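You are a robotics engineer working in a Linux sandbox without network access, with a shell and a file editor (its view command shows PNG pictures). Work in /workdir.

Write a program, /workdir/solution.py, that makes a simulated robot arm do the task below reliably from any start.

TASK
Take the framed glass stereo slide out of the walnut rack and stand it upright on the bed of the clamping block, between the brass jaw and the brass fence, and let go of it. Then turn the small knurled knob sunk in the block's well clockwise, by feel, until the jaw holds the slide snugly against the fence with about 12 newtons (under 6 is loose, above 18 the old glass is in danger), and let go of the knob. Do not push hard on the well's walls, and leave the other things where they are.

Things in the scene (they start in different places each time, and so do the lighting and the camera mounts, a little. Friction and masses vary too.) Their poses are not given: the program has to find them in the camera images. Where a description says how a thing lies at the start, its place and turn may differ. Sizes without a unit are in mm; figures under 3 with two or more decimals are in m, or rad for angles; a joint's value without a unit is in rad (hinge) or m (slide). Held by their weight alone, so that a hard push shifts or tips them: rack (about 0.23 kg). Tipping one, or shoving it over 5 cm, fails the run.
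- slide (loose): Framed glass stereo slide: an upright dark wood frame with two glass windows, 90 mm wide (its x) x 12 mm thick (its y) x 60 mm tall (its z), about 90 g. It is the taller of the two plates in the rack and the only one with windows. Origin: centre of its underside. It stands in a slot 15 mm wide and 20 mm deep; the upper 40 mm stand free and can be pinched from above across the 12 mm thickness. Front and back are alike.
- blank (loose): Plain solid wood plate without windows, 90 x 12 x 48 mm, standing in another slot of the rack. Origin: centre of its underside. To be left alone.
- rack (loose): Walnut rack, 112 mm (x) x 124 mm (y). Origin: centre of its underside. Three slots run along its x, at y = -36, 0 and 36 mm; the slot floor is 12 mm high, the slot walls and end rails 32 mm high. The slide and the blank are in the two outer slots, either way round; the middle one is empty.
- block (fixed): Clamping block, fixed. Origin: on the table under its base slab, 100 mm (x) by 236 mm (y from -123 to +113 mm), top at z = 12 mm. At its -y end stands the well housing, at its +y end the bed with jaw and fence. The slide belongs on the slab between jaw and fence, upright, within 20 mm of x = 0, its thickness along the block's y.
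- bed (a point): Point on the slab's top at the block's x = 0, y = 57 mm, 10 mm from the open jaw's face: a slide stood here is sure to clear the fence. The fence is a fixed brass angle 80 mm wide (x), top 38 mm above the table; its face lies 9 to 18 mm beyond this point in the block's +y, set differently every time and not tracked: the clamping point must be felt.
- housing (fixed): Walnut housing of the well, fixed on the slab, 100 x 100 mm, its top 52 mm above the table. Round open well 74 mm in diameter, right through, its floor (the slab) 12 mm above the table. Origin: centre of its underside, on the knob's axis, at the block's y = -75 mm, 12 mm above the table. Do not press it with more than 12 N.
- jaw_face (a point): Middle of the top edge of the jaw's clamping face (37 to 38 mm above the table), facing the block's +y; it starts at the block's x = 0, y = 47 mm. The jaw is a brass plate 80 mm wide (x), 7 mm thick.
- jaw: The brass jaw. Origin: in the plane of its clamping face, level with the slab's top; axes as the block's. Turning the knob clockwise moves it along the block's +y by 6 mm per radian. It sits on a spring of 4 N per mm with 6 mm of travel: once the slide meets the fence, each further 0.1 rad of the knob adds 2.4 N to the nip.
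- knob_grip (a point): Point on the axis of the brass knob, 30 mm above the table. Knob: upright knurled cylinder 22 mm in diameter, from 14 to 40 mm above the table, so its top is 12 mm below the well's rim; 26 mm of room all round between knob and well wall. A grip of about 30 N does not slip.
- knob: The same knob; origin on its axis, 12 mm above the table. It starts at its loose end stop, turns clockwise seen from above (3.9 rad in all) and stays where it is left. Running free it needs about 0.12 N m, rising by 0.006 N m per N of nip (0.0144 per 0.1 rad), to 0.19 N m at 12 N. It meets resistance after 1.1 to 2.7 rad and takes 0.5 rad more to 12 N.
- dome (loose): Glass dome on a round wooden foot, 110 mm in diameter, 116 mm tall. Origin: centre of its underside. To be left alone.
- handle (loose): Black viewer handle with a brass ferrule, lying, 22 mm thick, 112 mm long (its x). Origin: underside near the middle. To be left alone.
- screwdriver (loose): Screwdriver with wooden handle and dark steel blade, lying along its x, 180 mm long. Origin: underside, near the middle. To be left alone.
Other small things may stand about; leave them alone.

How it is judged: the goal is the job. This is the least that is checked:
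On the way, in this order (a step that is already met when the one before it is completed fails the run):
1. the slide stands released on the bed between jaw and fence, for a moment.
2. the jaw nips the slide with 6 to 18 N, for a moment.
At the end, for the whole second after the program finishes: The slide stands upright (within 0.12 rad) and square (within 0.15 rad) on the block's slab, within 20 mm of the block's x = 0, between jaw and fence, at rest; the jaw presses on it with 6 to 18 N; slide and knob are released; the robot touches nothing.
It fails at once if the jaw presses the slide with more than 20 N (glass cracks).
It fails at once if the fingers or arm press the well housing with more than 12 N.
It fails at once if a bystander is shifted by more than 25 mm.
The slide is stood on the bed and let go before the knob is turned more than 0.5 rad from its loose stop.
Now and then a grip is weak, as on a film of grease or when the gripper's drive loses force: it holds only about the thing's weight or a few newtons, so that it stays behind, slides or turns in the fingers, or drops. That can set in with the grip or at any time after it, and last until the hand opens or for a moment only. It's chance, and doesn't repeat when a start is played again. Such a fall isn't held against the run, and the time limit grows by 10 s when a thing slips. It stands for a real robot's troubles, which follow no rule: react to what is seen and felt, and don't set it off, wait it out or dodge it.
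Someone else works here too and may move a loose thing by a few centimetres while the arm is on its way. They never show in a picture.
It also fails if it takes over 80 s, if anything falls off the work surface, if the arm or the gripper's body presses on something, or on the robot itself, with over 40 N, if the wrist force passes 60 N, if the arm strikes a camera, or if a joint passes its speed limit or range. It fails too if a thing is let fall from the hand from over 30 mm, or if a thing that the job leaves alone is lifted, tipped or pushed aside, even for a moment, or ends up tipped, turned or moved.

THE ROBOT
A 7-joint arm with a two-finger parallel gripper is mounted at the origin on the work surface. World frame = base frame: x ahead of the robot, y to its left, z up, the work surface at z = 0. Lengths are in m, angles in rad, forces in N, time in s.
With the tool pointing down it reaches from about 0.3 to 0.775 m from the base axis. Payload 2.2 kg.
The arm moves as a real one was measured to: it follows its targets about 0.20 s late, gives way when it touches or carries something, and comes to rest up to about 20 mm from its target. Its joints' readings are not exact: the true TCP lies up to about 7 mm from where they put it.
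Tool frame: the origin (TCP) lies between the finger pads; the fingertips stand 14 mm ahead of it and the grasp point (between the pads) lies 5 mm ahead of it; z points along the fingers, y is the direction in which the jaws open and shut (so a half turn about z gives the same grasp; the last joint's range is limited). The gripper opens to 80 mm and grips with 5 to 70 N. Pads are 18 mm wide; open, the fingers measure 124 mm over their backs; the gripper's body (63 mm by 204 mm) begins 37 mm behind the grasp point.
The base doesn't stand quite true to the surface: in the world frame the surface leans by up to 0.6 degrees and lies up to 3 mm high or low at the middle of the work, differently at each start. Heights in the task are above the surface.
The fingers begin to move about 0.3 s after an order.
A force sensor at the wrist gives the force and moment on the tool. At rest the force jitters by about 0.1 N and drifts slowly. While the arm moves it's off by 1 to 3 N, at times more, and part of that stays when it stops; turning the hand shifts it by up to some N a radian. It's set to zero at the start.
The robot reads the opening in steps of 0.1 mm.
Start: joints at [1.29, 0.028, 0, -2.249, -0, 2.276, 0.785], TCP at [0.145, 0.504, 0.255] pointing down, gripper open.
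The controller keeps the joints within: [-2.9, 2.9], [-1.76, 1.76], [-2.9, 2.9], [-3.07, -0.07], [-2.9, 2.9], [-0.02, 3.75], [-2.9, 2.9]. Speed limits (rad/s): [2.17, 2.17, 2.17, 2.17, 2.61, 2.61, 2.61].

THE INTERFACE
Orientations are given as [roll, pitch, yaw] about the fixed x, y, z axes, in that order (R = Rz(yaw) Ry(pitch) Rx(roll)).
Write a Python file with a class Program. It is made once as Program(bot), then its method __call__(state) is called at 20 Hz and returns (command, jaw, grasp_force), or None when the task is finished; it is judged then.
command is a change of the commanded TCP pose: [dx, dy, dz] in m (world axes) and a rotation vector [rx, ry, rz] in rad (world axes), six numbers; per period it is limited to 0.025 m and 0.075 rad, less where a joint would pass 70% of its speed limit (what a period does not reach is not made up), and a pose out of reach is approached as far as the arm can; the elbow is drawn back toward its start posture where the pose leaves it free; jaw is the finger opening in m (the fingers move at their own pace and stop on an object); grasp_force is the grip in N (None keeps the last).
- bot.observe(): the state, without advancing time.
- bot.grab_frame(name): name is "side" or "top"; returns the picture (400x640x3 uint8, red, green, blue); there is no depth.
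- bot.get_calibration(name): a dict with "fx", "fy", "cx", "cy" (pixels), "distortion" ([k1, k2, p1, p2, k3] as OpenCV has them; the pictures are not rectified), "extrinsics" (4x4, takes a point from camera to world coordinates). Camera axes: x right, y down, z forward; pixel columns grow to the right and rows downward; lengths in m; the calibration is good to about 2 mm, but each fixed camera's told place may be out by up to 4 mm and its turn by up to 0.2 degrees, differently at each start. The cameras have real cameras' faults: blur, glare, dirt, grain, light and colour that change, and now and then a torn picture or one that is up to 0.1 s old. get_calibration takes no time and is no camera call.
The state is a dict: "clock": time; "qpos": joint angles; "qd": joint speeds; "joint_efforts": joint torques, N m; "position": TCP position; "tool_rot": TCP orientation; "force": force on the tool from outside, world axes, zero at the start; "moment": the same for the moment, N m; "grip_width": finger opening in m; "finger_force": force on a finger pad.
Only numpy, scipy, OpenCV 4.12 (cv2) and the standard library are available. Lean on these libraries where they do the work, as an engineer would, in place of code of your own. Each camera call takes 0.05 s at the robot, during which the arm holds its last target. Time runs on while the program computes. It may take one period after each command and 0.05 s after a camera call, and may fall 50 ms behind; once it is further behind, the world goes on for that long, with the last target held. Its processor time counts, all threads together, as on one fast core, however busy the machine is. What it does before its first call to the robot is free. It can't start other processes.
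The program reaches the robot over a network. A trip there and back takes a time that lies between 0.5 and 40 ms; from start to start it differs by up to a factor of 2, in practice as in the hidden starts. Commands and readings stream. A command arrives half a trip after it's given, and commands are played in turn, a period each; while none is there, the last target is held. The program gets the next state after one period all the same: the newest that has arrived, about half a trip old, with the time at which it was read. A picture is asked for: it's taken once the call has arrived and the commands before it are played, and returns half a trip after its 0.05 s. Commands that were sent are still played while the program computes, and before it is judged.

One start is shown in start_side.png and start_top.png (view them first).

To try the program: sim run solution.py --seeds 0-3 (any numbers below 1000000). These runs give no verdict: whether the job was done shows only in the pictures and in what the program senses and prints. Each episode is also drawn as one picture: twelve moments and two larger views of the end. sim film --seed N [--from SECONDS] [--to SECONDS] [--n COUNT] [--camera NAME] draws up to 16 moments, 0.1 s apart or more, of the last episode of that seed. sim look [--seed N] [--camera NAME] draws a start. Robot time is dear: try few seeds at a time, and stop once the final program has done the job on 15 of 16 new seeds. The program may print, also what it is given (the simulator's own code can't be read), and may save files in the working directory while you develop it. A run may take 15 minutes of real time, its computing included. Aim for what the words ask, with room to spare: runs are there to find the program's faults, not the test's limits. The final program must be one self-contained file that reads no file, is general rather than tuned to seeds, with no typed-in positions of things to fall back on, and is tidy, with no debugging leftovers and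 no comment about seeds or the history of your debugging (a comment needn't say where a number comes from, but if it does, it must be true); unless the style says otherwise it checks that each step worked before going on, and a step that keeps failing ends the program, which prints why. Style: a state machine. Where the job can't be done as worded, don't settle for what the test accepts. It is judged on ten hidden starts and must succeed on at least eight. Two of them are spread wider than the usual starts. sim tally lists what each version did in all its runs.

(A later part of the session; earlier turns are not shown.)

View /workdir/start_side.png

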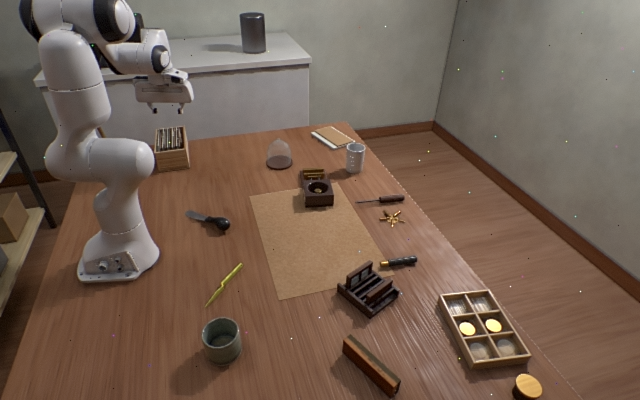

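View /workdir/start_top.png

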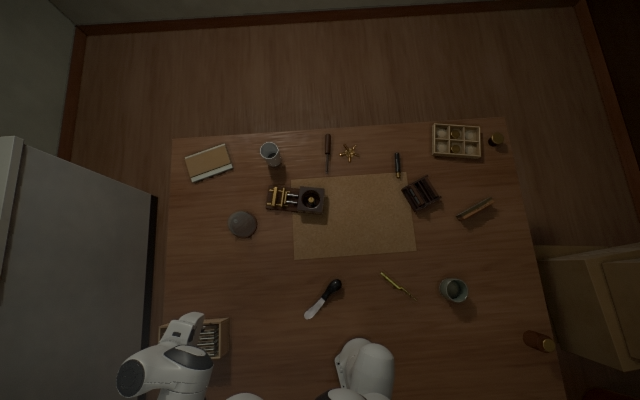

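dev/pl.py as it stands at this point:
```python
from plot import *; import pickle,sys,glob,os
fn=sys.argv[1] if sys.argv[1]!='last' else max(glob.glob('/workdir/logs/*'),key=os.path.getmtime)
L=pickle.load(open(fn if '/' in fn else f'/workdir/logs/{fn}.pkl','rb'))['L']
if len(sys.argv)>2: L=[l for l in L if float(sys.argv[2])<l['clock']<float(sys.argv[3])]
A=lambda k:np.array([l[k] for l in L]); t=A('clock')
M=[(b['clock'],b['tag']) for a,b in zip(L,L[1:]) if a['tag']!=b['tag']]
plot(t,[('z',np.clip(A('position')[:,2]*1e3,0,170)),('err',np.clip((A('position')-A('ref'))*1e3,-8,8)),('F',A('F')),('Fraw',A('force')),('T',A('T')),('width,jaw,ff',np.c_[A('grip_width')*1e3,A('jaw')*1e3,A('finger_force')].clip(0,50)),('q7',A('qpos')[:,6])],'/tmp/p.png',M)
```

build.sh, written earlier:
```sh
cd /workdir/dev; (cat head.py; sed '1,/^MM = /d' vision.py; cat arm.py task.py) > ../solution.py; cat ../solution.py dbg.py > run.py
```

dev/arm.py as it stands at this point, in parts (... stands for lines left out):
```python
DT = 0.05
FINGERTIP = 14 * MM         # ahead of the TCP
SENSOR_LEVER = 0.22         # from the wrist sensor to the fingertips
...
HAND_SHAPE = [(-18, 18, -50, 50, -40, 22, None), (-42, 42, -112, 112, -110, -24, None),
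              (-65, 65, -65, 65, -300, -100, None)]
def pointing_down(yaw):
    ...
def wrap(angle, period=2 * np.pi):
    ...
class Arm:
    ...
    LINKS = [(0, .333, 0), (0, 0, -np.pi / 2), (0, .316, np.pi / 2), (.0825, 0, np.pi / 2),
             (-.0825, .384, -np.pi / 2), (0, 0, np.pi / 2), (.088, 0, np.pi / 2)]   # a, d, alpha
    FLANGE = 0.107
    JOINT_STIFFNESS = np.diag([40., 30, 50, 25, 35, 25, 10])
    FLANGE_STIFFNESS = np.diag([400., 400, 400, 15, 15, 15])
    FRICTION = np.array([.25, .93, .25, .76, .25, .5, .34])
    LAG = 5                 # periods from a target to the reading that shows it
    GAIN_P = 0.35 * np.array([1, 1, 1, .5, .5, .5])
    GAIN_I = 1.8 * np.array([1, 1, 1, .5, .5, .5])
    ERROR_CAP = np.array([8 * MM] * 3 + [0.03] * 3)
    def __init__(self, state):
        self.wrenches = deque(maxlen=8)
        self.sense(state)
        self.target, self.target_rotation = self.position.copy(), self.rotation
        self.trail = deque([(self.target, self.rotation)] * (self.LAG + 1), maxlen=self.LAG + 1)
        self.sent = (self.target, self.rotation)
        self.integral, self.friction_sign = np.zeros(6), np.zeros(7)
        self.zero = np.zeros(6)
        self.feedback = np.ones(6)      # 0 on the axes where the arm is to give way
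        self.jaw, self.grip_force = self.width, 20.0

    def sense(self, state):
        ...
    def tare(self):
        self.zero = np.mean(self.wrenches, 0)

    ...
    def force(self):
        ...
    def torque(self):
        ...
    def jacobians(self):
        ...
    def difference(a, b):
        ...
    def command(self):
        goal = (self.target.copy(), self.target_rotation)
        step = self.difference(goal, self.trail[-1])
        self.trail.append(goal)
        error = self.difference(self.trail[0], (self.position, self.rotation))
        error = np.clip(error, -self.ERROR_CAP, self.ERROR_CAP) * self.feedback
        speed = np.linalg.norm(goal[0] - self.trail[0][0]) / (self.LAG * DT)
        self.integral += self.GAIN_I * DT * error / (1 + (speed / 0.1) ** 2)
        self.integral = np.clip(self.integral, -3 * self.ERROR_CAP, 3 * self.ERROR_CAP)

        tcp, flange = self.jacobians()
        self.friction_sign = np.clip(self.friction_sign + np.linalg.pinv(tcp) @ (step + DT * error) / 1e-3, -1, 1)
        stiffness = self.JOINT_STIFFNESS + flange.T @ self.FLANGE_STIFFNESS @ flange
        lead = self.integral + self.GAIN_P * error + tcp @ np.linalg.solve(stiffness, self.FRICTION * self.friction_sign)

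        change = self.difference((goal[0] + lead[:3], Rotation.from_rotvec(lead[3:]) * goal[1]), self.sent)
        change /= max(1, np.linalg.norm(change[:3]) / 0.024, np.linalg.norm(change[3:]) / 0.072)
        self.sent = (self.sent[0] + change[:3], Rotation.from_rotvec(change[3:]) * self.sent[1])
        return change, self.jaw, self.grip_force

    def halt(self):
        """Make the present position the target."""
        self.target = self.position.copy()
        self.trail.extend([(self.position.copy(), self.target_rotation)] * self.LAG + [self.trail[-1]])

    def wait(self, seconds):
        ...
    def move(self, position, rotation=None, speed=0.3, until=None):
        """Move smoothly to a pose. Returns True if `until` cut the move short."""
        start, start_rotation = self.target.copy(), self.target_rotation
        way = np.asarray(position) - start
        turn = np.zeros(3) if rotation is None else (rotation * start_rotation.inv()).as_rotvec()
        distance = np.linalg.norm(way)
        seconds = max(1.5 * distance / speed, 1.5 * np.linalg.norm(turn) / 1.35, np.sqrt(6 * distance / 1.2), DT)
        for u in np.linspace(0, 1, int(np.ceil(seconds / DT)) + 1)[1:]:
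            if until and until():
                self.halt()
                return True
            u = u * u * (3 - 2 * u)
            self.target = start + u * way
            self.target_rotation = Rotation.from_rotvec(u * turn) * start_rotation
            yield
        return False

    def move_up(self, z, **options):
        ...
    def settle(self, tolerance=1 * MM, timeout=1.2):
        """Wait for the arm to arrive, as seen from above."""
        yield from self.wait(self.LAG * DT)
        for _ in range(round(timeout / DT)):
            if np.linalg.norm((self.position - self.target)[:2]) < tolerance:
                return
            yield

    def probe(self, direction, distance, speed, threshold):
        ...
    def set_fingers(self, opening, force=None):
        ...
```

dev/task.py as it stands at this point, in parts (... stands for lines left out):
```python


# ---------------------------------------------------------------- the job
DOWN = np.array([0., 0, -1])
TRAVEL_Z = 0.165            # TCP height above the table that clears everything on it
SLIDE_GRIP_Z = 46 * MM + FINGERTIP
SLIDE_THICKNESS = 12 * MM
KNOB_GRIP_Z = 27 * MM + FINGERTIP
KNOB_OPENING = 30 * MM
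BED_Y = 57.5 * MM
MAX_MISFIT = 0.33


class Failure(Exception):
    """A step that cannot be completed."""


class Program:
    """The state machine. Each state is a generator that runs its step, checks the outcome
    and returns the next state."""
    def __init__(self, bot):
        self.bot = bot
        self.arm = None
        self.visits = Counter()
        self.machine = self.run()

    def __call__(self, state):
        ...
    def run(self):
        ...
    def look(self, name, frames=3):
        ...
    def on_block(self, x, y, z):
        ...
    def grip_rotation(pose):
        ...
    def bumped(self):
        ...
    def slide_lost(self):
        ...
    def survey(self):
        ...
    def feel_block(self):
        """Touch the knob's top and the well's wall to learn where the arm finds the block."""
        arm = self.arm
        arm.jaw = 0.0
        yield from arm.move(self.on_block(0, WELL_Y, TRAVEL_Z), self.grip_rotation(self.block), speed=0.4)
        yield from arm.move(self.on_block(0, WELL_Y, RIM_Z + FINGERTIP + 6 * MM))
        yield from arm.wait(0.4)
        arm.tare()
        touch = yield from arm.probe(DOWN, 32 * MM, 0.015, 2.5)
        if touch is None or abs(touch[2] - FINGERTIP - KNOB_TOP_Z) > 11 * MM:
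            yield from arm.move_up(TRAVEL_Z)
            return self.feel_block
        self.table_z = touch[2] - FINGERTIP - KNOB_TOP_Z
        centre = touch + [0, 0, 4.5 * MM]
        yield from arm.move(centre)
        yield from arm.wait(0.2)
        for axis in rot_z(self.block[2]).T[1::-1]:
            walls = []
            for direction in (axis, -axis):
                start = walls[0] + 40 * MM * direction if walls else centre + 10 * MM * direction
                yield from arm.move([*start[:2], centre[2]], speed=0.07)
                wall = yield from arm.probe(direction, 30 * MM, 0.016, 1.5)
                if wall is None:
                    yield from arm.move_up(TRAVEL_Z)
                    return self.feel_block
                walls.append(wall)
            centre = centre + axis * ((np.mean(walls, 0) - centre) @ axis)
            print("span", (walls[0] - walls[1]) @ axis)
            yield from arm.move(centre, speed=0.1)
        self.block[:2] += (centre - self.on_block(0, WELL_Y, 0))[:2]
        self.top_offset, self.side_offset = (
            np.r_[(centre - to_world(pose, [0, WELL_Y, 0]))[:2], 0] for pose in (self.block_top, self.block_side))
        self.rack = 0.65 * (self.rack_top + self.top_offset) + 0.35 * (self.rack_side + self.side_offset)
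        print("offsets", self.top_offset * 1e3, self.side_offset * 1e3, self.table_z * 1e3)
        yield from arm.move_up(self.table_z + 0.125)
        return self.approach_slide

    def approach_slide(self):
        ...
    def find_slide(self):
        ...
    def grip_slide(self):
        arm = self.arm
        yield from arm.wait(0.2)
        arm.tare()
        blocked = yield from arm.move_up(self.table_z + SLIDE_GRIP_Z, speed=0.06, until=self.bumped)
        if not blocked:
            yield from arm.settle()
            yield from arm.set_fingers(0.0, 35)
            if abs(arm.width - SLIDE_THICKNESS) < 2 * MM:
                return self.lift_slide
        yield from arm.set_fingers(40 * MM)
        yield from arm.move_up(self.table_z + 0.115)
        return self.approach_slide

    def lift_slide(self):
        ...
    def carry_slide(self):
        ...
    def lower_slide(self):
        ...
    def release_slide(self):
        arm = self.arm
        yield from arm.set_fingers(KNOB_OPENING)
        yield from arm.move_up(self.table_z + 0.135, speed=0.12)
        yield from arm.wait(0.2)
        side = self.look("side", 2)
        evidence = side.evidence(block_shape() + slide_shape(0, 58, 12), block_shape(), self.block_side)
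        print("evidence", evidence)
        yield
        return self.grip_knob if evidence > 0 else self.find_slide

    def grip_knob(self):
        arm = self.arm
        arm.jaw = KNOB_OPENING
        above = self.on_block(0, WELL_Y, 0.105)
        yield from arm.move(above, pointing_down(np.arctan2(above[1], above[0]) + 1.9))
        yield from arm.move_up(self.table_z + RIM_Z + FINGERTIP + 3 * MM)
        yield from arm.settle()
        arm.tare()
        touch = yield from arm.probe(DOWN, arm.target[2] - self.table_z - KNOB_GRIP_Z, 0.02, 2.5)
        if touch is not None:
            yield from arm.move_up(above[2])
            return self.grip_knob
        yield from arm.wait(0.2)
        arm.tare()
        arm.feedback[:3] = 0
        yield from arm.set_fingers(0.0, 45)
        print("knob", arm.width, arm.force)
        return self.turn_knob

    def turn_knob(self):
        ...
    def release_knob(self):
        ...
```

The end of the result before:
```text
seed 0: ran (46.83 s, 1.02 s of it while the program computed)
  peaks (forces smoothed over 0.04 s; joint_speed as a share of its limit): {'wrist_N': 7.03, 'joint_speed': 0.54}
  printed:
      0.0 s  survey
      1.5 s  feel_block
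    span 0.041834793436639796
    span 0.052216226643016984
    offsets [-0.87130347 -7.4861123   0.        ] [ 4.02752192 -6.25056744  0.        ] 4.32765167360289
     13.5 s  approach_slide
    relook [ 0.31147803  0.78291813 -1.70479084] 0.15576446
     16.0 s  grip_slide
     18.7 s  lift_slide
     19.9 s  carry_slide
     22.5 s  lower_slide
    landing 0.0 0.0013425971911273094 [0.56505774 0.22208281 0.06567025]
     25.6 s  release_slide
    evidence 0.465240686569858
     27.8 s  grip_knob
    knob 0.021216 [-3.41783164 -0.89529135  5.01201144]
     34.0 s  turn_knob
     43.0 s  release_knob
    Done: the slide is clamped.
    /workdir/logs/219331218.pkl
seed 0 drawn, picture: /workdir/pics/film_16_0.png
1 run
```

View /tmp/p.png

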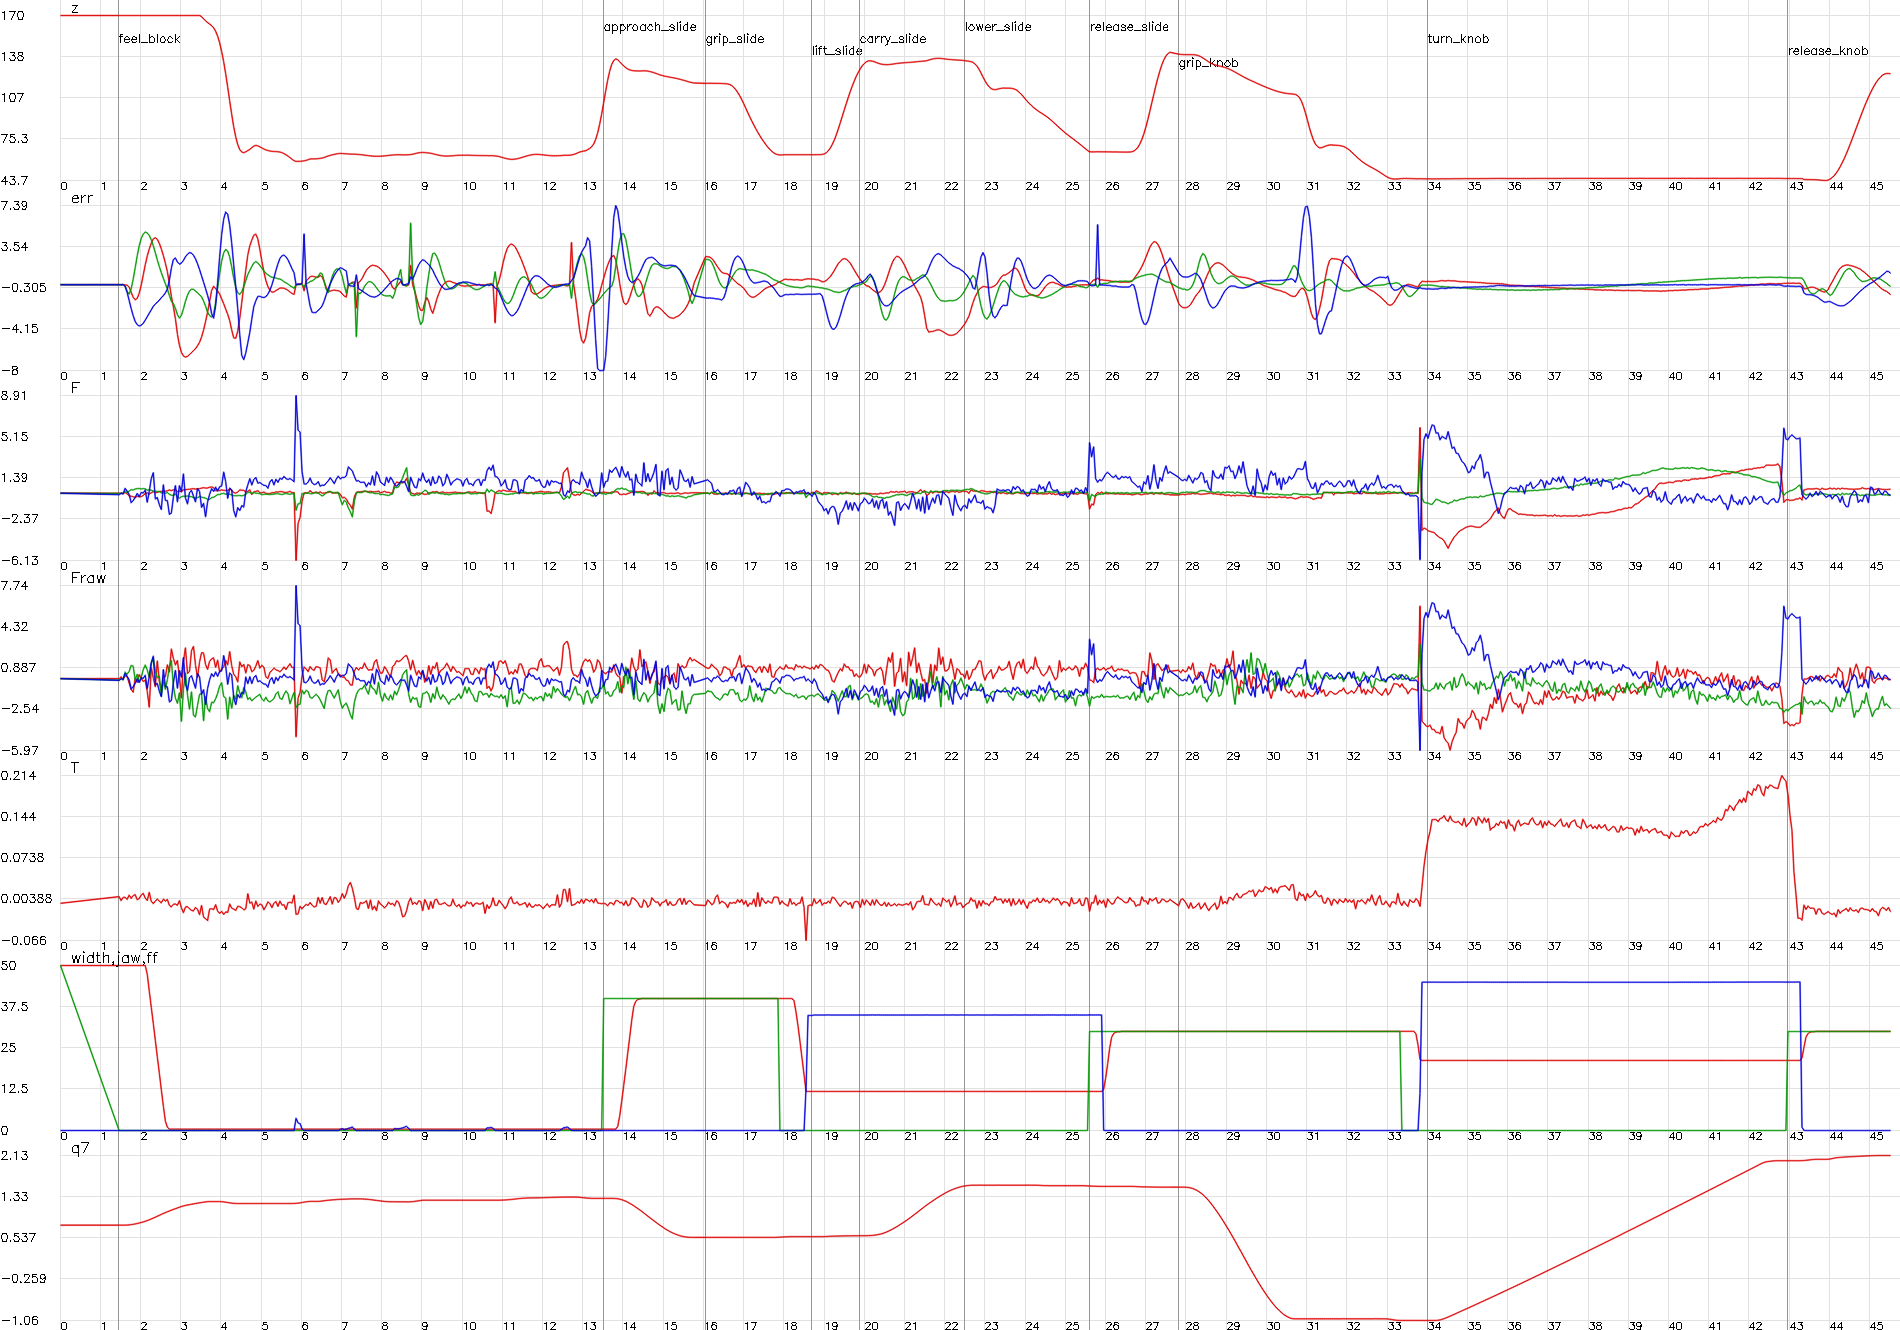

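```bash
cd /workdir/dev; python3 - <<'E'
s=open('arm.py').read()
s=s.replace("self.sent = (self.target, self.rotation)","self.goal = self.sent = (self.target, self.rotation)")
s=s.replace("""        step = self.difference(goal, self.trail[-1])
""","""        step, self.goal = self.difference(goal, self.goal), goal
""")
s=s.replace("* self.LAG + [self.trail[-1]])","* len(self.trail))")
s=s.replace("np.sqrt(6 * distance / 1.2)","np.sqrt(6 * distance / 0.7)")
s=s.replace("self.GAIN_I * DT * error / (1 + (speed / 0.1) ** 2)","self.GAIN_I * DT * error / (1 + (speed / 0.06) ** 2)")
open('arm.py','w').write(s)
s=open('task.py').read()
s=s.replace('''class Failure''','''class NipGauge:
    """Reads the jaw's nip from the knob's torque.

    The torque is fitted as a baseline (free running plus the sensor's drift with the hand's
    turn) and a ramp of known slope that sets in where the slide meets the fence."""
    TORQUE_PER_NEWTON = 0.006
    NEWTONS_PER_RADIAN = 24.0
    DRIFT_PRIOR = np.diag([0, 0.3, 4.0])

    def __init__(self):
        self.turned = 0.0       # of the knob, leaving out slips
        self.samples = []       # (knob angle, hand angle, torque)

    def nip(self, ahead=0.0):
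        """The nip once the knob has turned `ahead` further."""
        if self.turned < 0.9 or len(self.samples) < 20:
            return 0.0
        knob, hand, torque = np.transpose(self.samples)
        drift = np.vander(hand - hand.mean(), 3, increasing=True)
        knees = np.arange(0.8, self.turned + 0.03, 0.02)
        slope = self.TORQUE_PER_NEWTON * self.NEWTONS_PER_RADIAN
        levelled = torque[:, None] - slope * np.maximum(knob[:, None] - knees, 0)
        baselines = drift @ np.linalg.solve(drift.T @ drift + self.DRIFT_PRIOR, drift.T @ levelled)
        best = ((levelled - baselines) ** 2).sum(0).argmin()
        rise = (torque - baselines[:, best])[-6:].mean() / self.TORQUE_PER_NEWTON
        return rise + self.NEWTONS_PER_RADIAN * (self.turned + ahead - knob[-6:].mean()) if rise > 3 else 0.0


class Failure''')
s=s.replace("MAX_MISFIT = 0.33","""KNOB_SPEED = 0.4
SLIP_TORQUE = 0.065         # less than this while turning: the fingers slide on the knob
NIP = 12.0
MAX_MISFIT = 0.33""")
s=s.replace("        self.visits = Counter()","        self.gauge = NipGauge()\n        self.visits = Counter()")
a=s.index("    def grip_knob")
s=s[:a]+'''    def reach_knob(self):
        """Lower the open fingers around the knob, the wrist wound back for the whole turn."""
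        arm = self.arm
        arm.jaw = KNOB_OPENING
        above = self.on_block(0, WELL_Y, 0.1)
        self.wound_back = pointing_down(np.arctan2(above[1], above[0]) + 2.2)
        yield from arm.move(above, self.wound_back)
        yield from arm.move_up(self.table_z + RIM_Z + FINGERTIP + 4 * MM)
        yield from arm.settle()
        arm.tare()
        touch = yield from arm.probe(DOWN, arm.target[2] - self.table_z - KNOB_GRIP_Z, 0.018, 2.5)
        if touch is not None:
            yield from arm.move_up(above[2])
            return self.reach_knob
        yield from arm.wait(0.3)
        arm.tare()
        return self.grip_knob

    def grip_knob(self):
        arm = self.arm
        arm.feedback[:3] = 0
        yield from arm.set_fingers(0.0, 45)
        print("knob", arm.width, arm.force)
        return self.turn_knob if abs(arm.width - 2 * KNOB_RADIUS) < 3 * MM else self.regrip_knob

    def turn_knob(self):
        """Turn clockwise until the torque shows the wanted nip."""
        arm, gauge = self.arm, self.gauge
        hand, steady, slipping = self.hand_angle(arm.rotation), 0, -6
        while slipping < 8 and arm.state["qpos"][6] < 2.65:
            step = self.hand_angle(arm.rotation) - hand
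            hand += step
            if arm.torque < SLIP_TORQUE:
                steady, slipping = 0, slipping + 1
                if slipping == 1:
                    del gauge.samples[-2:]
            else:
                steady, slipping = steady + 1, min(slipping, 0)
                gauge.turned += step
                if steady > 4:
                    gauge.samples.append((gauge.turned, hand, arm.torque))
                    if gauge.nip(ahead=self.hand_angle(arm.target_rotation) - hand) > NIP:
                        return self.release_knob
            if gauge.turned > 3.6 or arm.torque > 0.32:
                arm.jaw = KNOB_OPENING
                raise Failure("the knob's torque does not show the slide being nipped")
            arm.target_rotation = Rotation.from_rotvec([0, 0, -KNOB_SPEED * DT]) * arm.target_rotation
            yield
        return self.regrip_knob

    def hand_angle(self, rotation):
        """How far the hand is turned clockwise from its wound-back start."""
        return wrap(-(rotation * self.wound_back.inv()).as_rotvec()[2] - 2) + 2

    def regrip_knob(self):
        """Let go, wind the wrist back if what is left of its range may not do, and grip anew."""
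        arm = self.arm
        yield from arm.set_fingers(KNOB_OPENING)
        arm.feedback[:] = 1
        if self.hand_angle(arm.rotation) - self.gauge.turned > 0.8:
            for angle in np.arange(self.hand_angle(arm.target_rotation), self.gauge.turned, -0.7 * DT):
                arm.target_rotation = Rotation.from_rotvec([0, 0, -angle]) * self.wound_back
                yield
            yield from arm.settle()
        return self.grip_knob

    def release_knob(self):
        arm = self.arm
        print("nip", self.gauge.nip(), self.gauge.turned)
        h = self.hand_angle(arm.rotation)
        yield from arm.wait(0.25)
        yield from arm.set_fingers(KNOB_OPENING)
        print("final", self.gauge.nip(self.hand_angle(arm.rotation) - h))
        arm.feedback[:] = 1
        yield from arm.move_up(self.table_z + 0.12, speed=0.08)
        yield from arm.wait(0.3)
'''
s=s.replace("return self.grip_knob if evidence","return self.reach_knob if evidence")
open('task.py','w').write(s)
E
sh build.sh; cat run.py - > clr.py <<'E'
_Q=Program
class Program(_Q):
    def approach_slide(s):
        yield
        return s.reach_knob
    def grip_knob(s):
        a=s.arm; a.grip_force=5; a.feedback[:3]=0
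        for j in np.arange(31,46,1.):
            a.jaw=j*MM; yield from a.wait(.5); print(j,round(a.width*1e3,1),a.force.round(1),a.state['finger_force'])
            if a.width<a.jaw-2.5*MM: break
E
cd ..; sim run dev/clr.py --seeds 1; sim run dev/run.py --seeds 1-4
```

```text
seed 1: ran (25.27 s, 0.8 s of it while the program computed)
  peaks (forces smoothed over 0.04 s; joint_speed as a share of its limit): {'wrist_N': 4.33, 'joint_speed': 0.47}
  printed:
      0.0 s  survey
      1.3 s  feel_block
    span 0.0419226179311183
    span 0.05184595536364339
    offsets [  6.85349712 -10.81447656   0.        ] [4.584507   4.10341839 0.        ] 1.3137401140683111
     14.6 s  approach_slide
     14.7 s  reach_knob
     20.0 s  grip_knob
    31.0 31.0 [-0.  -0.  -0.5] 0.0
    32.0 32.0 [-0.   0.  -0.1] 0.0
    33.0 32.9 [0.  0.1 0.2] 0.0
    34.0 34.0 [-0.1  0.   0. ] 0.148158346338505
    35.0 35.0 [ 0.1  0.2 -0.2] 2.3834368841653486
    36.0 35.1 [-0.3  0.   0.9] 4.288597798949922
    37.0 35.2 [-0.2 -0.1  0.8] 4.286204631025612
    38.0 35.1 [-0.5 -0.   1.3] 4.45835607493791
    Done: the slide is clamped.
    /workdir/logs/219405800.pkl
seed 1 drawn, picture: /workdir/pics/film_17_1.png
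1 run
seed 1: ran (42.33 s, 1.18 s of it while the program computed)
  peaks (forces smoothed over 0.04 s; joint_speed as a share of its limit): {'wrist_N': 6.31, 'joint_speed': 0.52}
  printed:
      0.0 s  survey
      1.5 s  feel_block
    span 0.04189565275449631
    span 0.05185927380827115
    offsets [  6.83363219 -10.81186486   0.        ] [4.56464207 4.10603009 0.        ] 1.2898082763878673
     14.9 s  approach_slide
    relook [  0.05585465  -0.17360405 -10.73750093] 0.20240079
     16.9 s  grip_slide
     19.6 s  lift_slide
     20.8 s  carry_slide
     22.5 s  lower_slide
    landing 0.0 -0.0010621164821286652 [0.62506568 0.19761477 0.06022769]
     25.9 s  release_slide
    evidence 0.3710803992266452
     28.1 s  reach_knob
     33.4 s  grip_knob
    knob 0.021216 [-3.44156043 -0.73044431  3.78735623]
     34.0 s  turn_knob
     38.2 s  release_knob
    nip 10.519598260314414 1.5978167932432128
    final 12.63031440740415
    Done: the slide is clamped.
    /workdir/logs/219439472.pkl
seed 2: ran (45.63 s, 1.1 s of it while the program computed)
  peaks (forces smoothed over 0.04 s; joint_speed as a share of its limit): {'wrist_N': 9.22, 'joint_speed': 0.53}
  printed:
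      0.0 s  survey
      1.5 s  feel_block
    span 0.04492023818545162
    span 0.05204902855837341
    offsets [-1.56481103 -4.21043657  0.        ] [ 1.30597258 -5.246509    0.        ] 0.9060054727557387
     14.6 s  approach_slide
    relook [ 0.15888123 -0.07501589 -8.13752366] 0.2017897
     16.5 s  grip_slide
     19.2 s  lift_slide
     20.4 s  carry_slide
     22.0 s  lower_slide
    landing 0.0 0.001445389875053056 [0.57524876 0.19628732 0.0623514 ]
     25.8 s  release_slide
    evidence 0.3755160275753295
     28.1 s  reach_knob
     34.1 s  grip_knob
    knob 0.021216 [-1.32919468 -0.00274127  1.31171932]
     34.8 s  turn_knob
     41.5 s  release_knob
    nip 10.17900271189778 2.5976698799940716
    final 12.246206960860324
    Done: the slide is clamped.
    /workdir/logs/219442863.pkl
seed 3: ran (43.94 s, 1.19 s of it while the program computed)
  peaks (forces smoothed over 0.04 s; joint_speed as a share of its limit): {'wrist_N': 10.48, 'joint_speed': 0.55}
  printed:
      0.0 s  survey
      1.6 s  feel_block
    span 0.041653159506364584
    span 0.051776949070405656
    offsets [ 3.39414275 -0.89767001  0.        ] [5.2091244  8.57770021 0.        ] -1.8193690601009047
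     15.2 s  approach_slide
    relook [0.52068825 0.20075172 0.46277244] 0.2694272
     17.4 s  grip_slide
     20.0 s  lift_slide
     21.2 s  carry_slide
     23.3 s  lower_slide
    landing 0.0 -0.0006459443467745629 [0.50160763 0.19096721 0.05753469]
     26.6 s  release_slide
    evidence 0.1569506517345013
     28.8 s  reach_knob
     34.5 s  grip_knob
    knob 0.021352 [ 0.16937894 -0.02689373 -0.6336141 ]
     35.1 s  turn_knob
     39.8 s  release_knob
    nip 10.10216423852014 1.7960697022211352
    final 12.173294071787685
    Done: the slide is clamped.
    /workdir/logs/219441910.pkl
seed 4: ran (44.32 s, 1.13 s of it while the program computed)
  peaks (forces smoothed over 0.04 s; joint_speed as a share of its limit): {'wrist_N': 6.52, 'joint_speed': 0.53}
  printed:
      0.0 s  survey
      1.5 s  feel_block
    span 0.0388995881162681
    span 0.051699430109318247
    offsets [ 5.77061307 -2.85618812  0.        ] [ 5.74391195 -6.58039295  0.        ] 5.007171137706081
     14.5 s  approach_slide
    relook [ 0.29942638  0.07840087 -1.41630547] 0.23805973
     16.5 s  grip_slide
     19.1 s  lift_slide
     20.3 s  carry_slide
     22.0 s  lower_slide
    landing 0.0 -0.0012088038359744924 [0.58157693 0.07377437 0.06379837]
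     25.3 s  release_slide
    evidence 0.13847074959472616
     27.5 s  reach_knob
     33.4 s  grip_knob
    knob 0.021216 [-2.60278667  0.33862365  3.1647318 ]
     34.0 s  turn_knob
     40.2 s  release_knob
    nip 10.117535868107016 2.4154082058187836
    final 12.191242275407284
    Done: the slide is clamped.
    /workdir/logs/219442625.pkl
seed 1 drawn, picture: /workdir/pics/film_21_1.png
seed 2 drawn, picture: /workdir/pics/film_21_2.png
seed 3 drawn, picture: /workdir/pics/film_21_3.png
seed 4 drawn, picture: /workdir/pics/film_21_4.png
4 run
```

```bash
cd /workdir/dev; cat > pk.py <<'E'
import pickle,sys,numpy as np,glob,os,itertools
fs=sorted(glob.glob('/workdir/logs/*'),key=os.path.getmtime)[-int(sys.argv[1]):]
for f in fs:
    L=pickle.load(open(f,'rb'))['L']; o=[]
    for tag,g in itertools.groupby(L,lambda l:l['tag']):
        g=list(g); F=np.array([l['F'] for l in g]); 
        if tag in('survey','approach_slide','carry_slide',''): continue
        o.append('%s %.1f/%.1f'%(tag,np.hypot(F[:,0],F[:,1]).max(),abs(F[:,2]).max()))
    print(f[-13:-4],' | '.join(o))
E
python3 pk.py 4; python3 pl.py 219441910 3 45
```

View /tmp/p.png

View /workdir/pics/film_21_3.png

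```text
219439472 feel_block 4.5/6.3 | grip_slide 0.4/1.0 | lift_slide 0.1/1.9 | lower_slide 0.4/2.2 | release_slide 0.7/3.5 | reach_knob 0.4/2.6 | grip_knob 4.8/4.7 | turn_knob 5.2/5.3 | release_knob 3.5/2.1
219441910 feel_block 5.3/10.2 | grip_slide 0.3/1.1 | lift_slide 0.6/2.3 | lower_slide 0.7/2.6 | release_slide 1.0/4.6 | reach_knob 0.5/2.7 | grip_knob 1.2/2.2 | turn_knob 2.0/4.2 | release_knob 1.0/1.1
219442625 feel_block 3.1/6.9 | grip_slide 0.3/1.1 | lift_slide 0.1/1.7 | lower_slide 0.5/1.7 | release_slide 1.7/6.3 | reach_knob 0.5/2.8 | grip_knob 2.5/3.2 | turn_knob 3.1/4.1 | release_knob 0.6/1.1
219442863 feel_block 4.9/8.9 | grip_slide 0.7/0.8 | lift_slide 0.2/1.6 | lower_slide 0.7/1.3 | release_slide 0.8/4.0 | reach_knob 0.5/1.8 | grip_knob 1.4/1.2 | turn_knob 2.0/4.7 | release_knob 2.1/1.4
```

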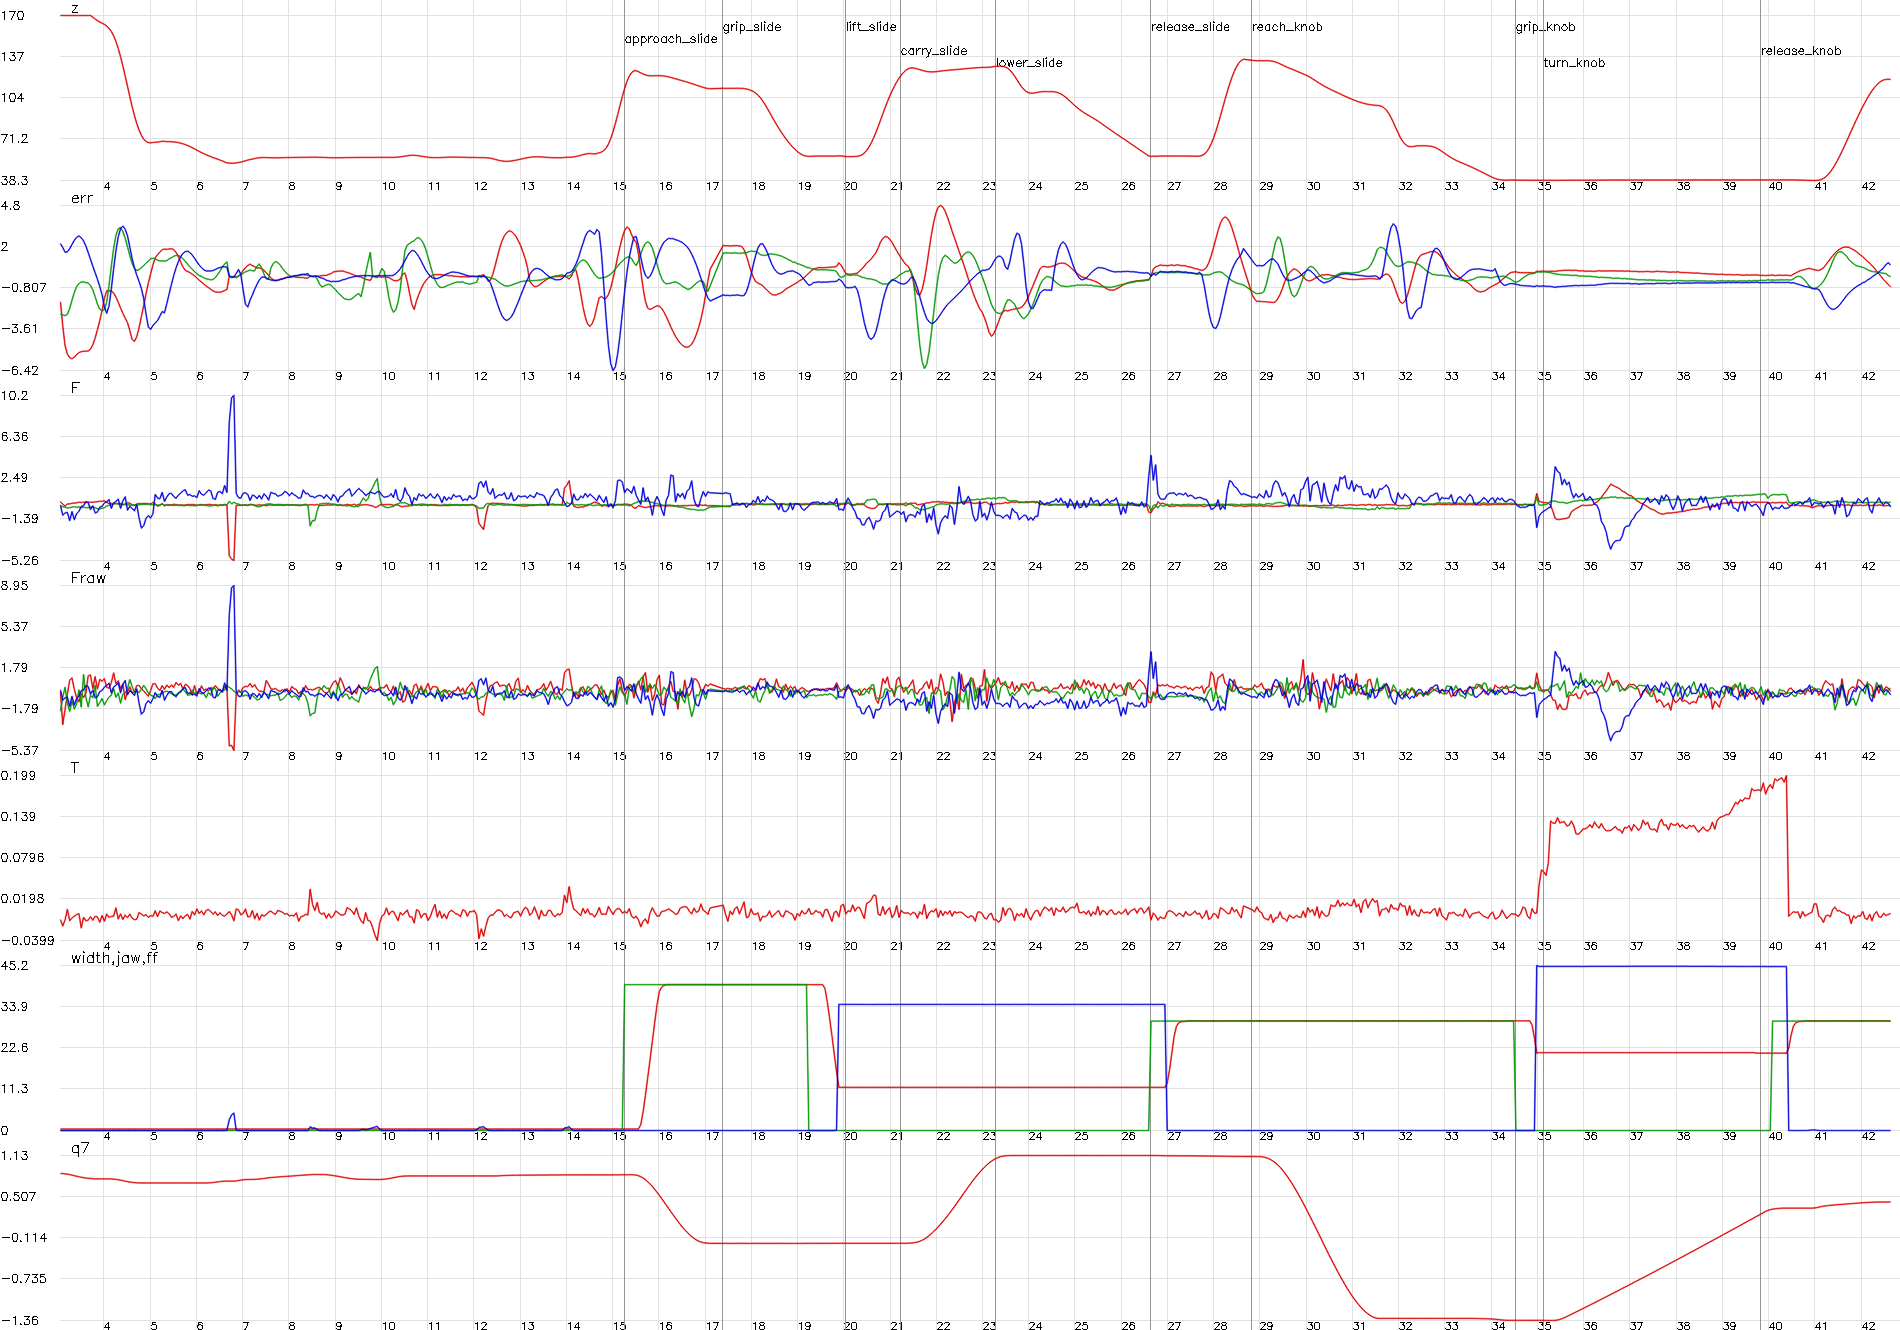

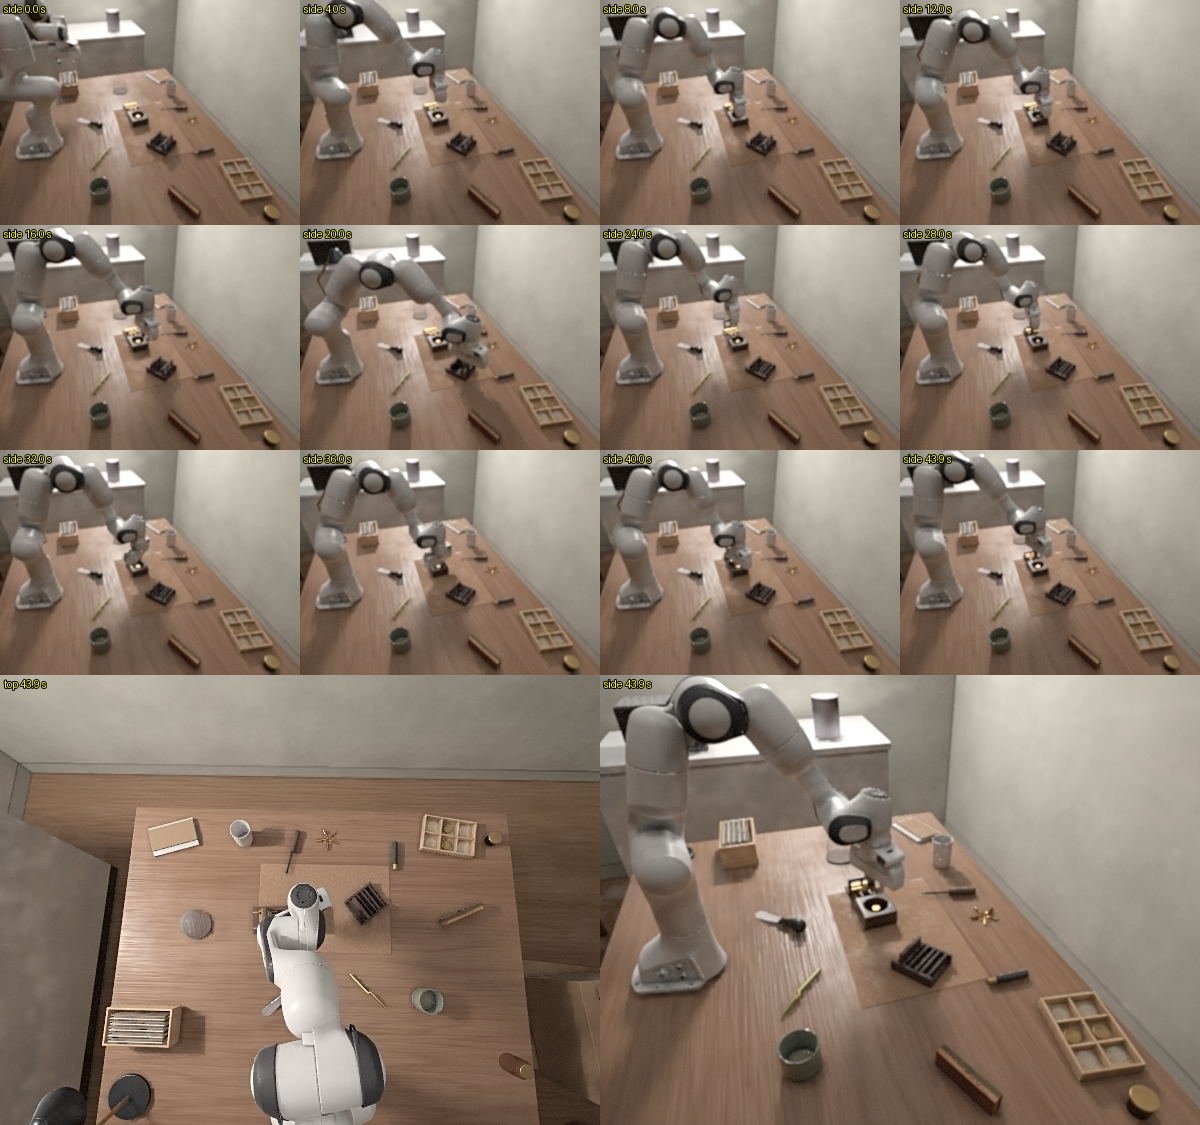

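```bash
cd /workdir/dev; python3 - <<'E'
s=open('arm.py').read()
s=s.replace('''        self.zero = np.mean(self.wrenches, 0)
''','''        """Let the arm come to rest, and zero the wrist sensor."""
        yield from self.wait(0.55)
        self.zero = np.mean(self.wrenches, 0)
''').replace("deque(maxlen=8)","deque(maxlen=5)")
open('arm.py','w').write(s)
s=open('task.py').read()
s=s.replace("        yield from arm.wait(0.4)\n        arm.tare()","        yield from arm.wait(0.2)\n        arm.tare()")
s=s.replace("        yield from arm.wait(0.2)\n        arm.tare()\n        blocked","        arm.tare()\n        blocked")
s=s.replace("        yield from arm.wait(0.3)\n        arm.tare()","        arm.tare()")
s=s.replace("        yield from arm.settle()\n        arm.tare()","        arm.tare()\n        yield from arm.settle()")
s=s.replace("        arm.tare()","        yield from arm.tare()")
s=s.replace("0.015, 2.5","0.013, 3").replace("0.018, 2.5","0.018, 3")
s=s.replace("KNOB_OPENING = 30","KNOB_OPENING = 29").replace("KNOB_GRIP_Z = 27","KNOB_GRIP_Z = 28")
open('task.py','w').write(s)
s=open('arm.py').read()
s=s.replace("        yield from self.wait(self.LAG * DT)\n        for _ in range(round(timeout","        for _ in range(round(timeout")
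s=s.replace("if np.linalg.norm((self.position - self.target)[:2]) < tolerance:","if np.array_equal(self.trail[0][0], self.target) and np.linalg.norm((self.position - self.target)[:2]) < tolerance:")
open('arm.py','w').write(s)
E
sh build.sh; cd ..; sim run dev/run.py --seeds 5-12 | grep -v -e span -e drawn; python3 dev/pk.py 8
```

```text
seed 5: ran (49.04 s, 1.23 s of it while the program computed)
  peaks (forces smoothed over 0.04 s; joint_speed as a share of its limit): {'wrist_N': 4.93, 'joint_speed': 0.52}
  printed:
      0.0 s  survey
      1.6 s  feel_block
    offsets [ 5.03231606 -5.43195985  0.        ] [ 3.97883654 -5.9717053   0.        ] 1.0892049350205781
     15.7 s  approach_slide
    relook [ 0.60581528 -0.35570334 -6.87283989] 0.23830228
     18.2 s  grip_slide
     21.2 s  lift_slide
     22.4 s  carry_slide
     24.8 s  lower_slide
    landing 0.0 0.006634511678903561 [0.66804654 0.18500628 0.06772372]
     28.0 s  release_slide
    evidence 0.4209536664125024
     30.1 s  reach_knob
     36.4 s  grip_knob
    knob 0.021216 [-0.19438849 -0.08637452  0.24486495]
     37.0 s  turn_knob
     45.0 s  release_knob
    nip 10.190472636158983 3.0954897811433266
    final 12.240945574483806
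    Done: the slide is clamped.
    /workdir/logs/219518883.pkl
seed 6: ran (45.78 s, 1.09 s of it while the program computed)
  peaks (forces smoothed over 0.04 s; joint_speed as a share of its limit): {'wrist_N': 4.94, 'joint_speed': 0.53}
  printed:
      0.0 s  survey
      1.5 s  feel_block
    offsets [ 4.42540532 -2.81994239  0.        ] [ 1.21174115 -8.88568529  0.        ] 3.913154115578847
     15.5 s  approach_slide
    relook [ 0.25180345  0.01609387 -0.43723611] 0.15446588
     17.8 s  grip_slide
     20.9 s  lift_slide
     22.1 s  carry_slide
     24.4 s  lower_slide
    landing 0.0 -0.00012183556374327498 [0.63348463 0.12222901 0.06379132]
     27.7 s  release_slide
    evidence 0.37864371691707954
     29.9 s  reach_knob
     36.4 s  grip_knob
    knob 0.021216 [-0.82073963  0.05867003  0.72103823]
     37.0 s  turn_knob
     41.7 s  release_knob
    nip 10.276451048119249 1.7763592787477938
    final 12.537502793700256
    Done: the slide is clamped.
    /workdir/logs/219520544.pkl
seed 7: ran (46.89 s, 1.19 s of it while the program computed)
  peaks (forces smoothed over 0.04 s; joint_speed as a share of its limit): {'wrist_N': 5.99, 'joint_speed': 0.52}
  printed:
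      0.0 s  survey
      1.6 s  feel_block
    offsets [ 6.01590925 -2.06814831  0.        ] [ 7.06585123 -7.50011743  0.        ] 3.593284790041257
     14.9 s  approach_slide
    relook [  0.32771077  -0.36039895 -11.0029971 ] 0.12459225
     17.3 s  grip_slide
     20.3 s  lift_slide
     21.5 s  carry_slide
     23.9 s  lower_slide
    landing 0.0 0.00355207806136483 [0.58324496 0.28192445 0.06714536]
     27.0 s  release_slide
    evidence 0.48832655830107213
     29.1 s  reach_knob
     36.2 s  grip_knob
    knob 0.021216 [ 0.48618573  0.29153994 -1.58323963]
     36.8 s  turn_knob
     42.8 s  release_knob
    nip 10.190234527171881 2.336471614763591
    final 12.279361211419992
    Done: the slide is clamped.
    /workdir/logs/219516362.pkl
seed 8: ran (46.21 s, 1.57 s of it while the program computed)
  peaks (forces smoothed over 0.04 s; joint_speed as a share of its limit): {'wrist_N': 6.04, 'joint_speed': 0.55}
  printed:
      0.0 s  survey
      1.9 s  feel_block
    offsets [ 4.2355452  -2.28230096  0.        ] [5.69547479 5.35396533 0.        ] 1.407840367059189
     15.8 s  approach_slide
    relook [ 0.22450349 -0.01303224 -1.59221373] 0.14183922
     17.7 s  grip_slide
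     20.7 s  lift_slide
     21.9 s  carry_slide
     23.6 s  lower_slide
    landing 0.0 -0.0007488018398825874 [0.50335409 0.20327031 0.06065904]
     27.0 s  release_slide
    evidence 0.4489746309064264
     29.1 s  reach_knob
     35.4 s  grip_knob
    knob 0.021216 [-0.76347045 -0.07926783  1.12160001]
     36.0 s  turn_knob
     42.1 s  release_knob
    nip 10.308937504528153 2.357225677451145
    final 12.405474459471343
    Done: the slide is clamped.
    /workdir/logs/219519875.pkl
seed 9: ran (46.79 s, 1.16 s of it while the program computed)
  peaks (forces smoothed over 0.04 s; joint_speed as a share of its limit): {'wrist_N': 6.55, 'joint_speed': 0.53}
  printed:
      0.0 s  survey
      1.6 s  feel_block
    offsets [-0.38954511 -5.80910049  0.        ] [10.09039093 -3.74137955  0.        ] 0.6085394466701852
     15.8 s  approach_slide
    relook [ 0.32600041  0.04418352 -9.00276602] 0.2190213
     17.9 s  grip_slide
     20.9 s  lift_slide
     22.1 s  carry_slide
     23.8 s  lower_slide
    landing 0.0 -0.0022430202706954228 None
     27.5 s  release_slide
    evidence 0.1403540011440756
     29.7 s  reach_knob
     36.1 s  grip_knob
    knob 0.021216 [-4.91992712 -0.66071409  4.07561993]
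     36.7 s  turn_knob
     42.7 s  release_knob
    nip 10.140147518261418 2.336274747214749
    final 12.337707137169613
    Done: the slide is clamped.
    /workdir/logs/219556450.pkl
seed 10: ran (47.91 s, 1.21 s of it while the program computed)
  peaks (forces smoothed over 0.04 s; joint_speed as a share of its limit): {'wrist_N': 7.48, 'joint_speed': 0.53}
  printed:
      0.0 s  survey
      1.6 s  feel_block
    offsets [ 3.44043454 -3.65630047  0.        ] [  3.8306195  -12.80032425   0.        ] 2.9606285331226987
     15.0 s  approach_slide
    relook [ 0.43564431 -0.23490254 -6.25089727] 0.07560183
     17.2 s  grip_slide
     20.2 s  lift_slide
     21.4 s  carry_slide
     23.4 s  lower_slide
    landing 0.0 0.001062793879130497 [0.60335977 0.10754858 0.06402342]
     26.6 s  release_slide
    evidence 0.23635632879703794
     28.8 s  reach_knob
     35.4 s  grip_knob
    knob 0.021216 [-1.55769647 -0.04195961  2.00737114]
     36.0 s  turn_knob
     43.8 s  release_knob
    nip 10.41811442321283 3.0363050273862893
    final 12.518517658194094
    Done: the slide is clamped.
    /workdir/logs/219562146.pkl
seed 11: ran (47.4 s, 1.0 s of it while the program computed)
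  peaks (forces smoothed over 0.04 s; joint_speed as a share of its limit): {'wrist_N': 5.02, 'joint_speed': 0.53}
  printed:
      0.0 s  survey
      1.4 s  feel_block
    offsets [ 8.02159603 -3.86125685  0.        ] [ 3.61259555 -2.50495636  0.        ] -1.1902319017155634
     15.4 s  approach_slide
    relook [ 0.40098193  0.1041428  -2.10155873] 0.14491342
     17.5 s  grip_slide
     20.5 s  lift_slide
     21.7 s  carry_slide
     23.8 s  lower_slide
    landing 0.0 -0.0015134325205338126 [0.59077186 0.11234829 0.05729634]
     27.1 s  release_slide
    evidence 0.08845542229096948
     29.3 s  reach_knob
     36.1 s  grip_knob
    knob 0.021216 [-0.44710476 -0.01419931  0.76888636]
     36.7 s  turn_knob
     43.3 s  release_knob
    nip 10.041803415183086 2.55666038053355
    final 12.15399233617655
    Done: the slide is clamped.
    /workdir/logs/219561213.pkl
seed 12: ran (50.41 s, 1.23 s of it while the program computed)
  peaks (forces smoothed over 0.04 s; joint_speed as a share of its limit): {'wrist_N': 4.41, 'joint_speed': 0.52}
  printed:
      0.0 s  survey
      1.6 s  feel_block
    offsets [ 2.16722813 -5.65653124  0.        ] [ 9.46084064 -8.91861497  0.        ] 3.056628180635221
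     15.1 s  approach_slide
    relook [  1.00153332  -0.51586173 -10.12086871] 0.11805975
     18.3 s  grip_slide
     21.3 s  lift_slide
     22.5 s  carry_slide
     25.7 s  lower_slide
    landing 0.0 -0.0018618042439801571 [0.64936095 0.25257823 0.06119482]
     29.1 s  release_slide
    evidence 0.3132974159103814
     31.3 s  reach_knob
     38.2 s  grip_knob
    knob 0.021216 [-0.69561343 -0.29784321  1.34106725]
     38.8 s  turn_knob
     46.3 s  release_knob
    nip 10.77718577488113 2.9190879841599235
    final 12.863750057965806
    Done: the slide is clamped.
    /workdir/logs/219564305.pkl
8 run
219516362 feel_block 3.3/8.3 | grip_slide 0.3/1.2 | lift_slide 0.6/1.5 | lower_slide 0.4/1.4 | release_slide 2.1/7.0 | reach_knob 0.5/2.2 | grip_knob 0.7/4.5 | turn_knob 2.3/3.4 | release_knob 1.9/1.1
219518883 feel_block 2.8/3.7 | grip_slide 0.6/1.0 | lift_slide 0.2/1.5 | lower_slide 0.3/2.6 | release_slide 1.2/6.0 | reach_knob 0.6/2.1 | grip_knob 0.4/1.2 | turn_knob 2.2/3.1 | release_knob 1.7/1.1
219519875 feel_block 3.3/5.4 | grip_slide 1.8/4.0 | lift_slide 0.9/1.9 | lower_slide 0.6/2.4 | release_slide 1.4/4.6 | reach_knob 0.5/2.1 | grip_knob 4.7/2.5 | turn_knob 2.1/4.3 | release_knob 0.5/1.4
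219520544 feel_block 3.2/6.1 | grip_slide 0.4/1.5 | lift_slide 0.1/1.7 | lower_slide 0.4/1.7 | release_slide 2.5/7.7 | reach_knob 0.4/2.1 | grip_knob 8.2/4.4 | turn_knob 2.2/2.8 | release_knob 2.3/1.4
219556450 feel_block 3.2/5.9 | grip_slide 0.9/1.1 | lift_slide 0.7/2.5 | lower_slide 0.4/2.3 | release_slide 0.8/4.2 | reach_knob 0.4/2.5 | grip_knob 5.3/6.4 | turn_knob 5.0/4.4 | release_knob 2.2/1.0
219561213 feel_block 3.0/7.3 | grip_slide 1.2/1.3 | lift_slide 0.1/0.9 | lower_slide 0.7/1.5 | release_slide 1.2/5.0 | reach_knob 0.5/2.7 | grip_knob 0.7/0.6 | turn_knob 2.3/5.2 | release_knob 1.1/1.1
219562146 feel_block 4.7/7.1 | grip_slide 0.4/1.2 | lift_slide 0.3/2.0 | lower_slide 0.4/1.4 | release_slide 2.3/9.3 | reach_knob 0.4/3.3 | grip_knob 3.2/4.6 | turn_knob 2.0/4.1 | release_knob 0.8/1.3
219564305 feel_block 2.8/3.9 | grip_slide 2.2/1.7 | lift_slide 0.3/1.8 | lower_slide 0.5/2.2 | release_slide 0.6/3.2 | reach_knob 0.6/2.3 | grip_knob 3.7/4.8 | turn_knob 2.4/2.9 | release_knob 1.4/1.3
```

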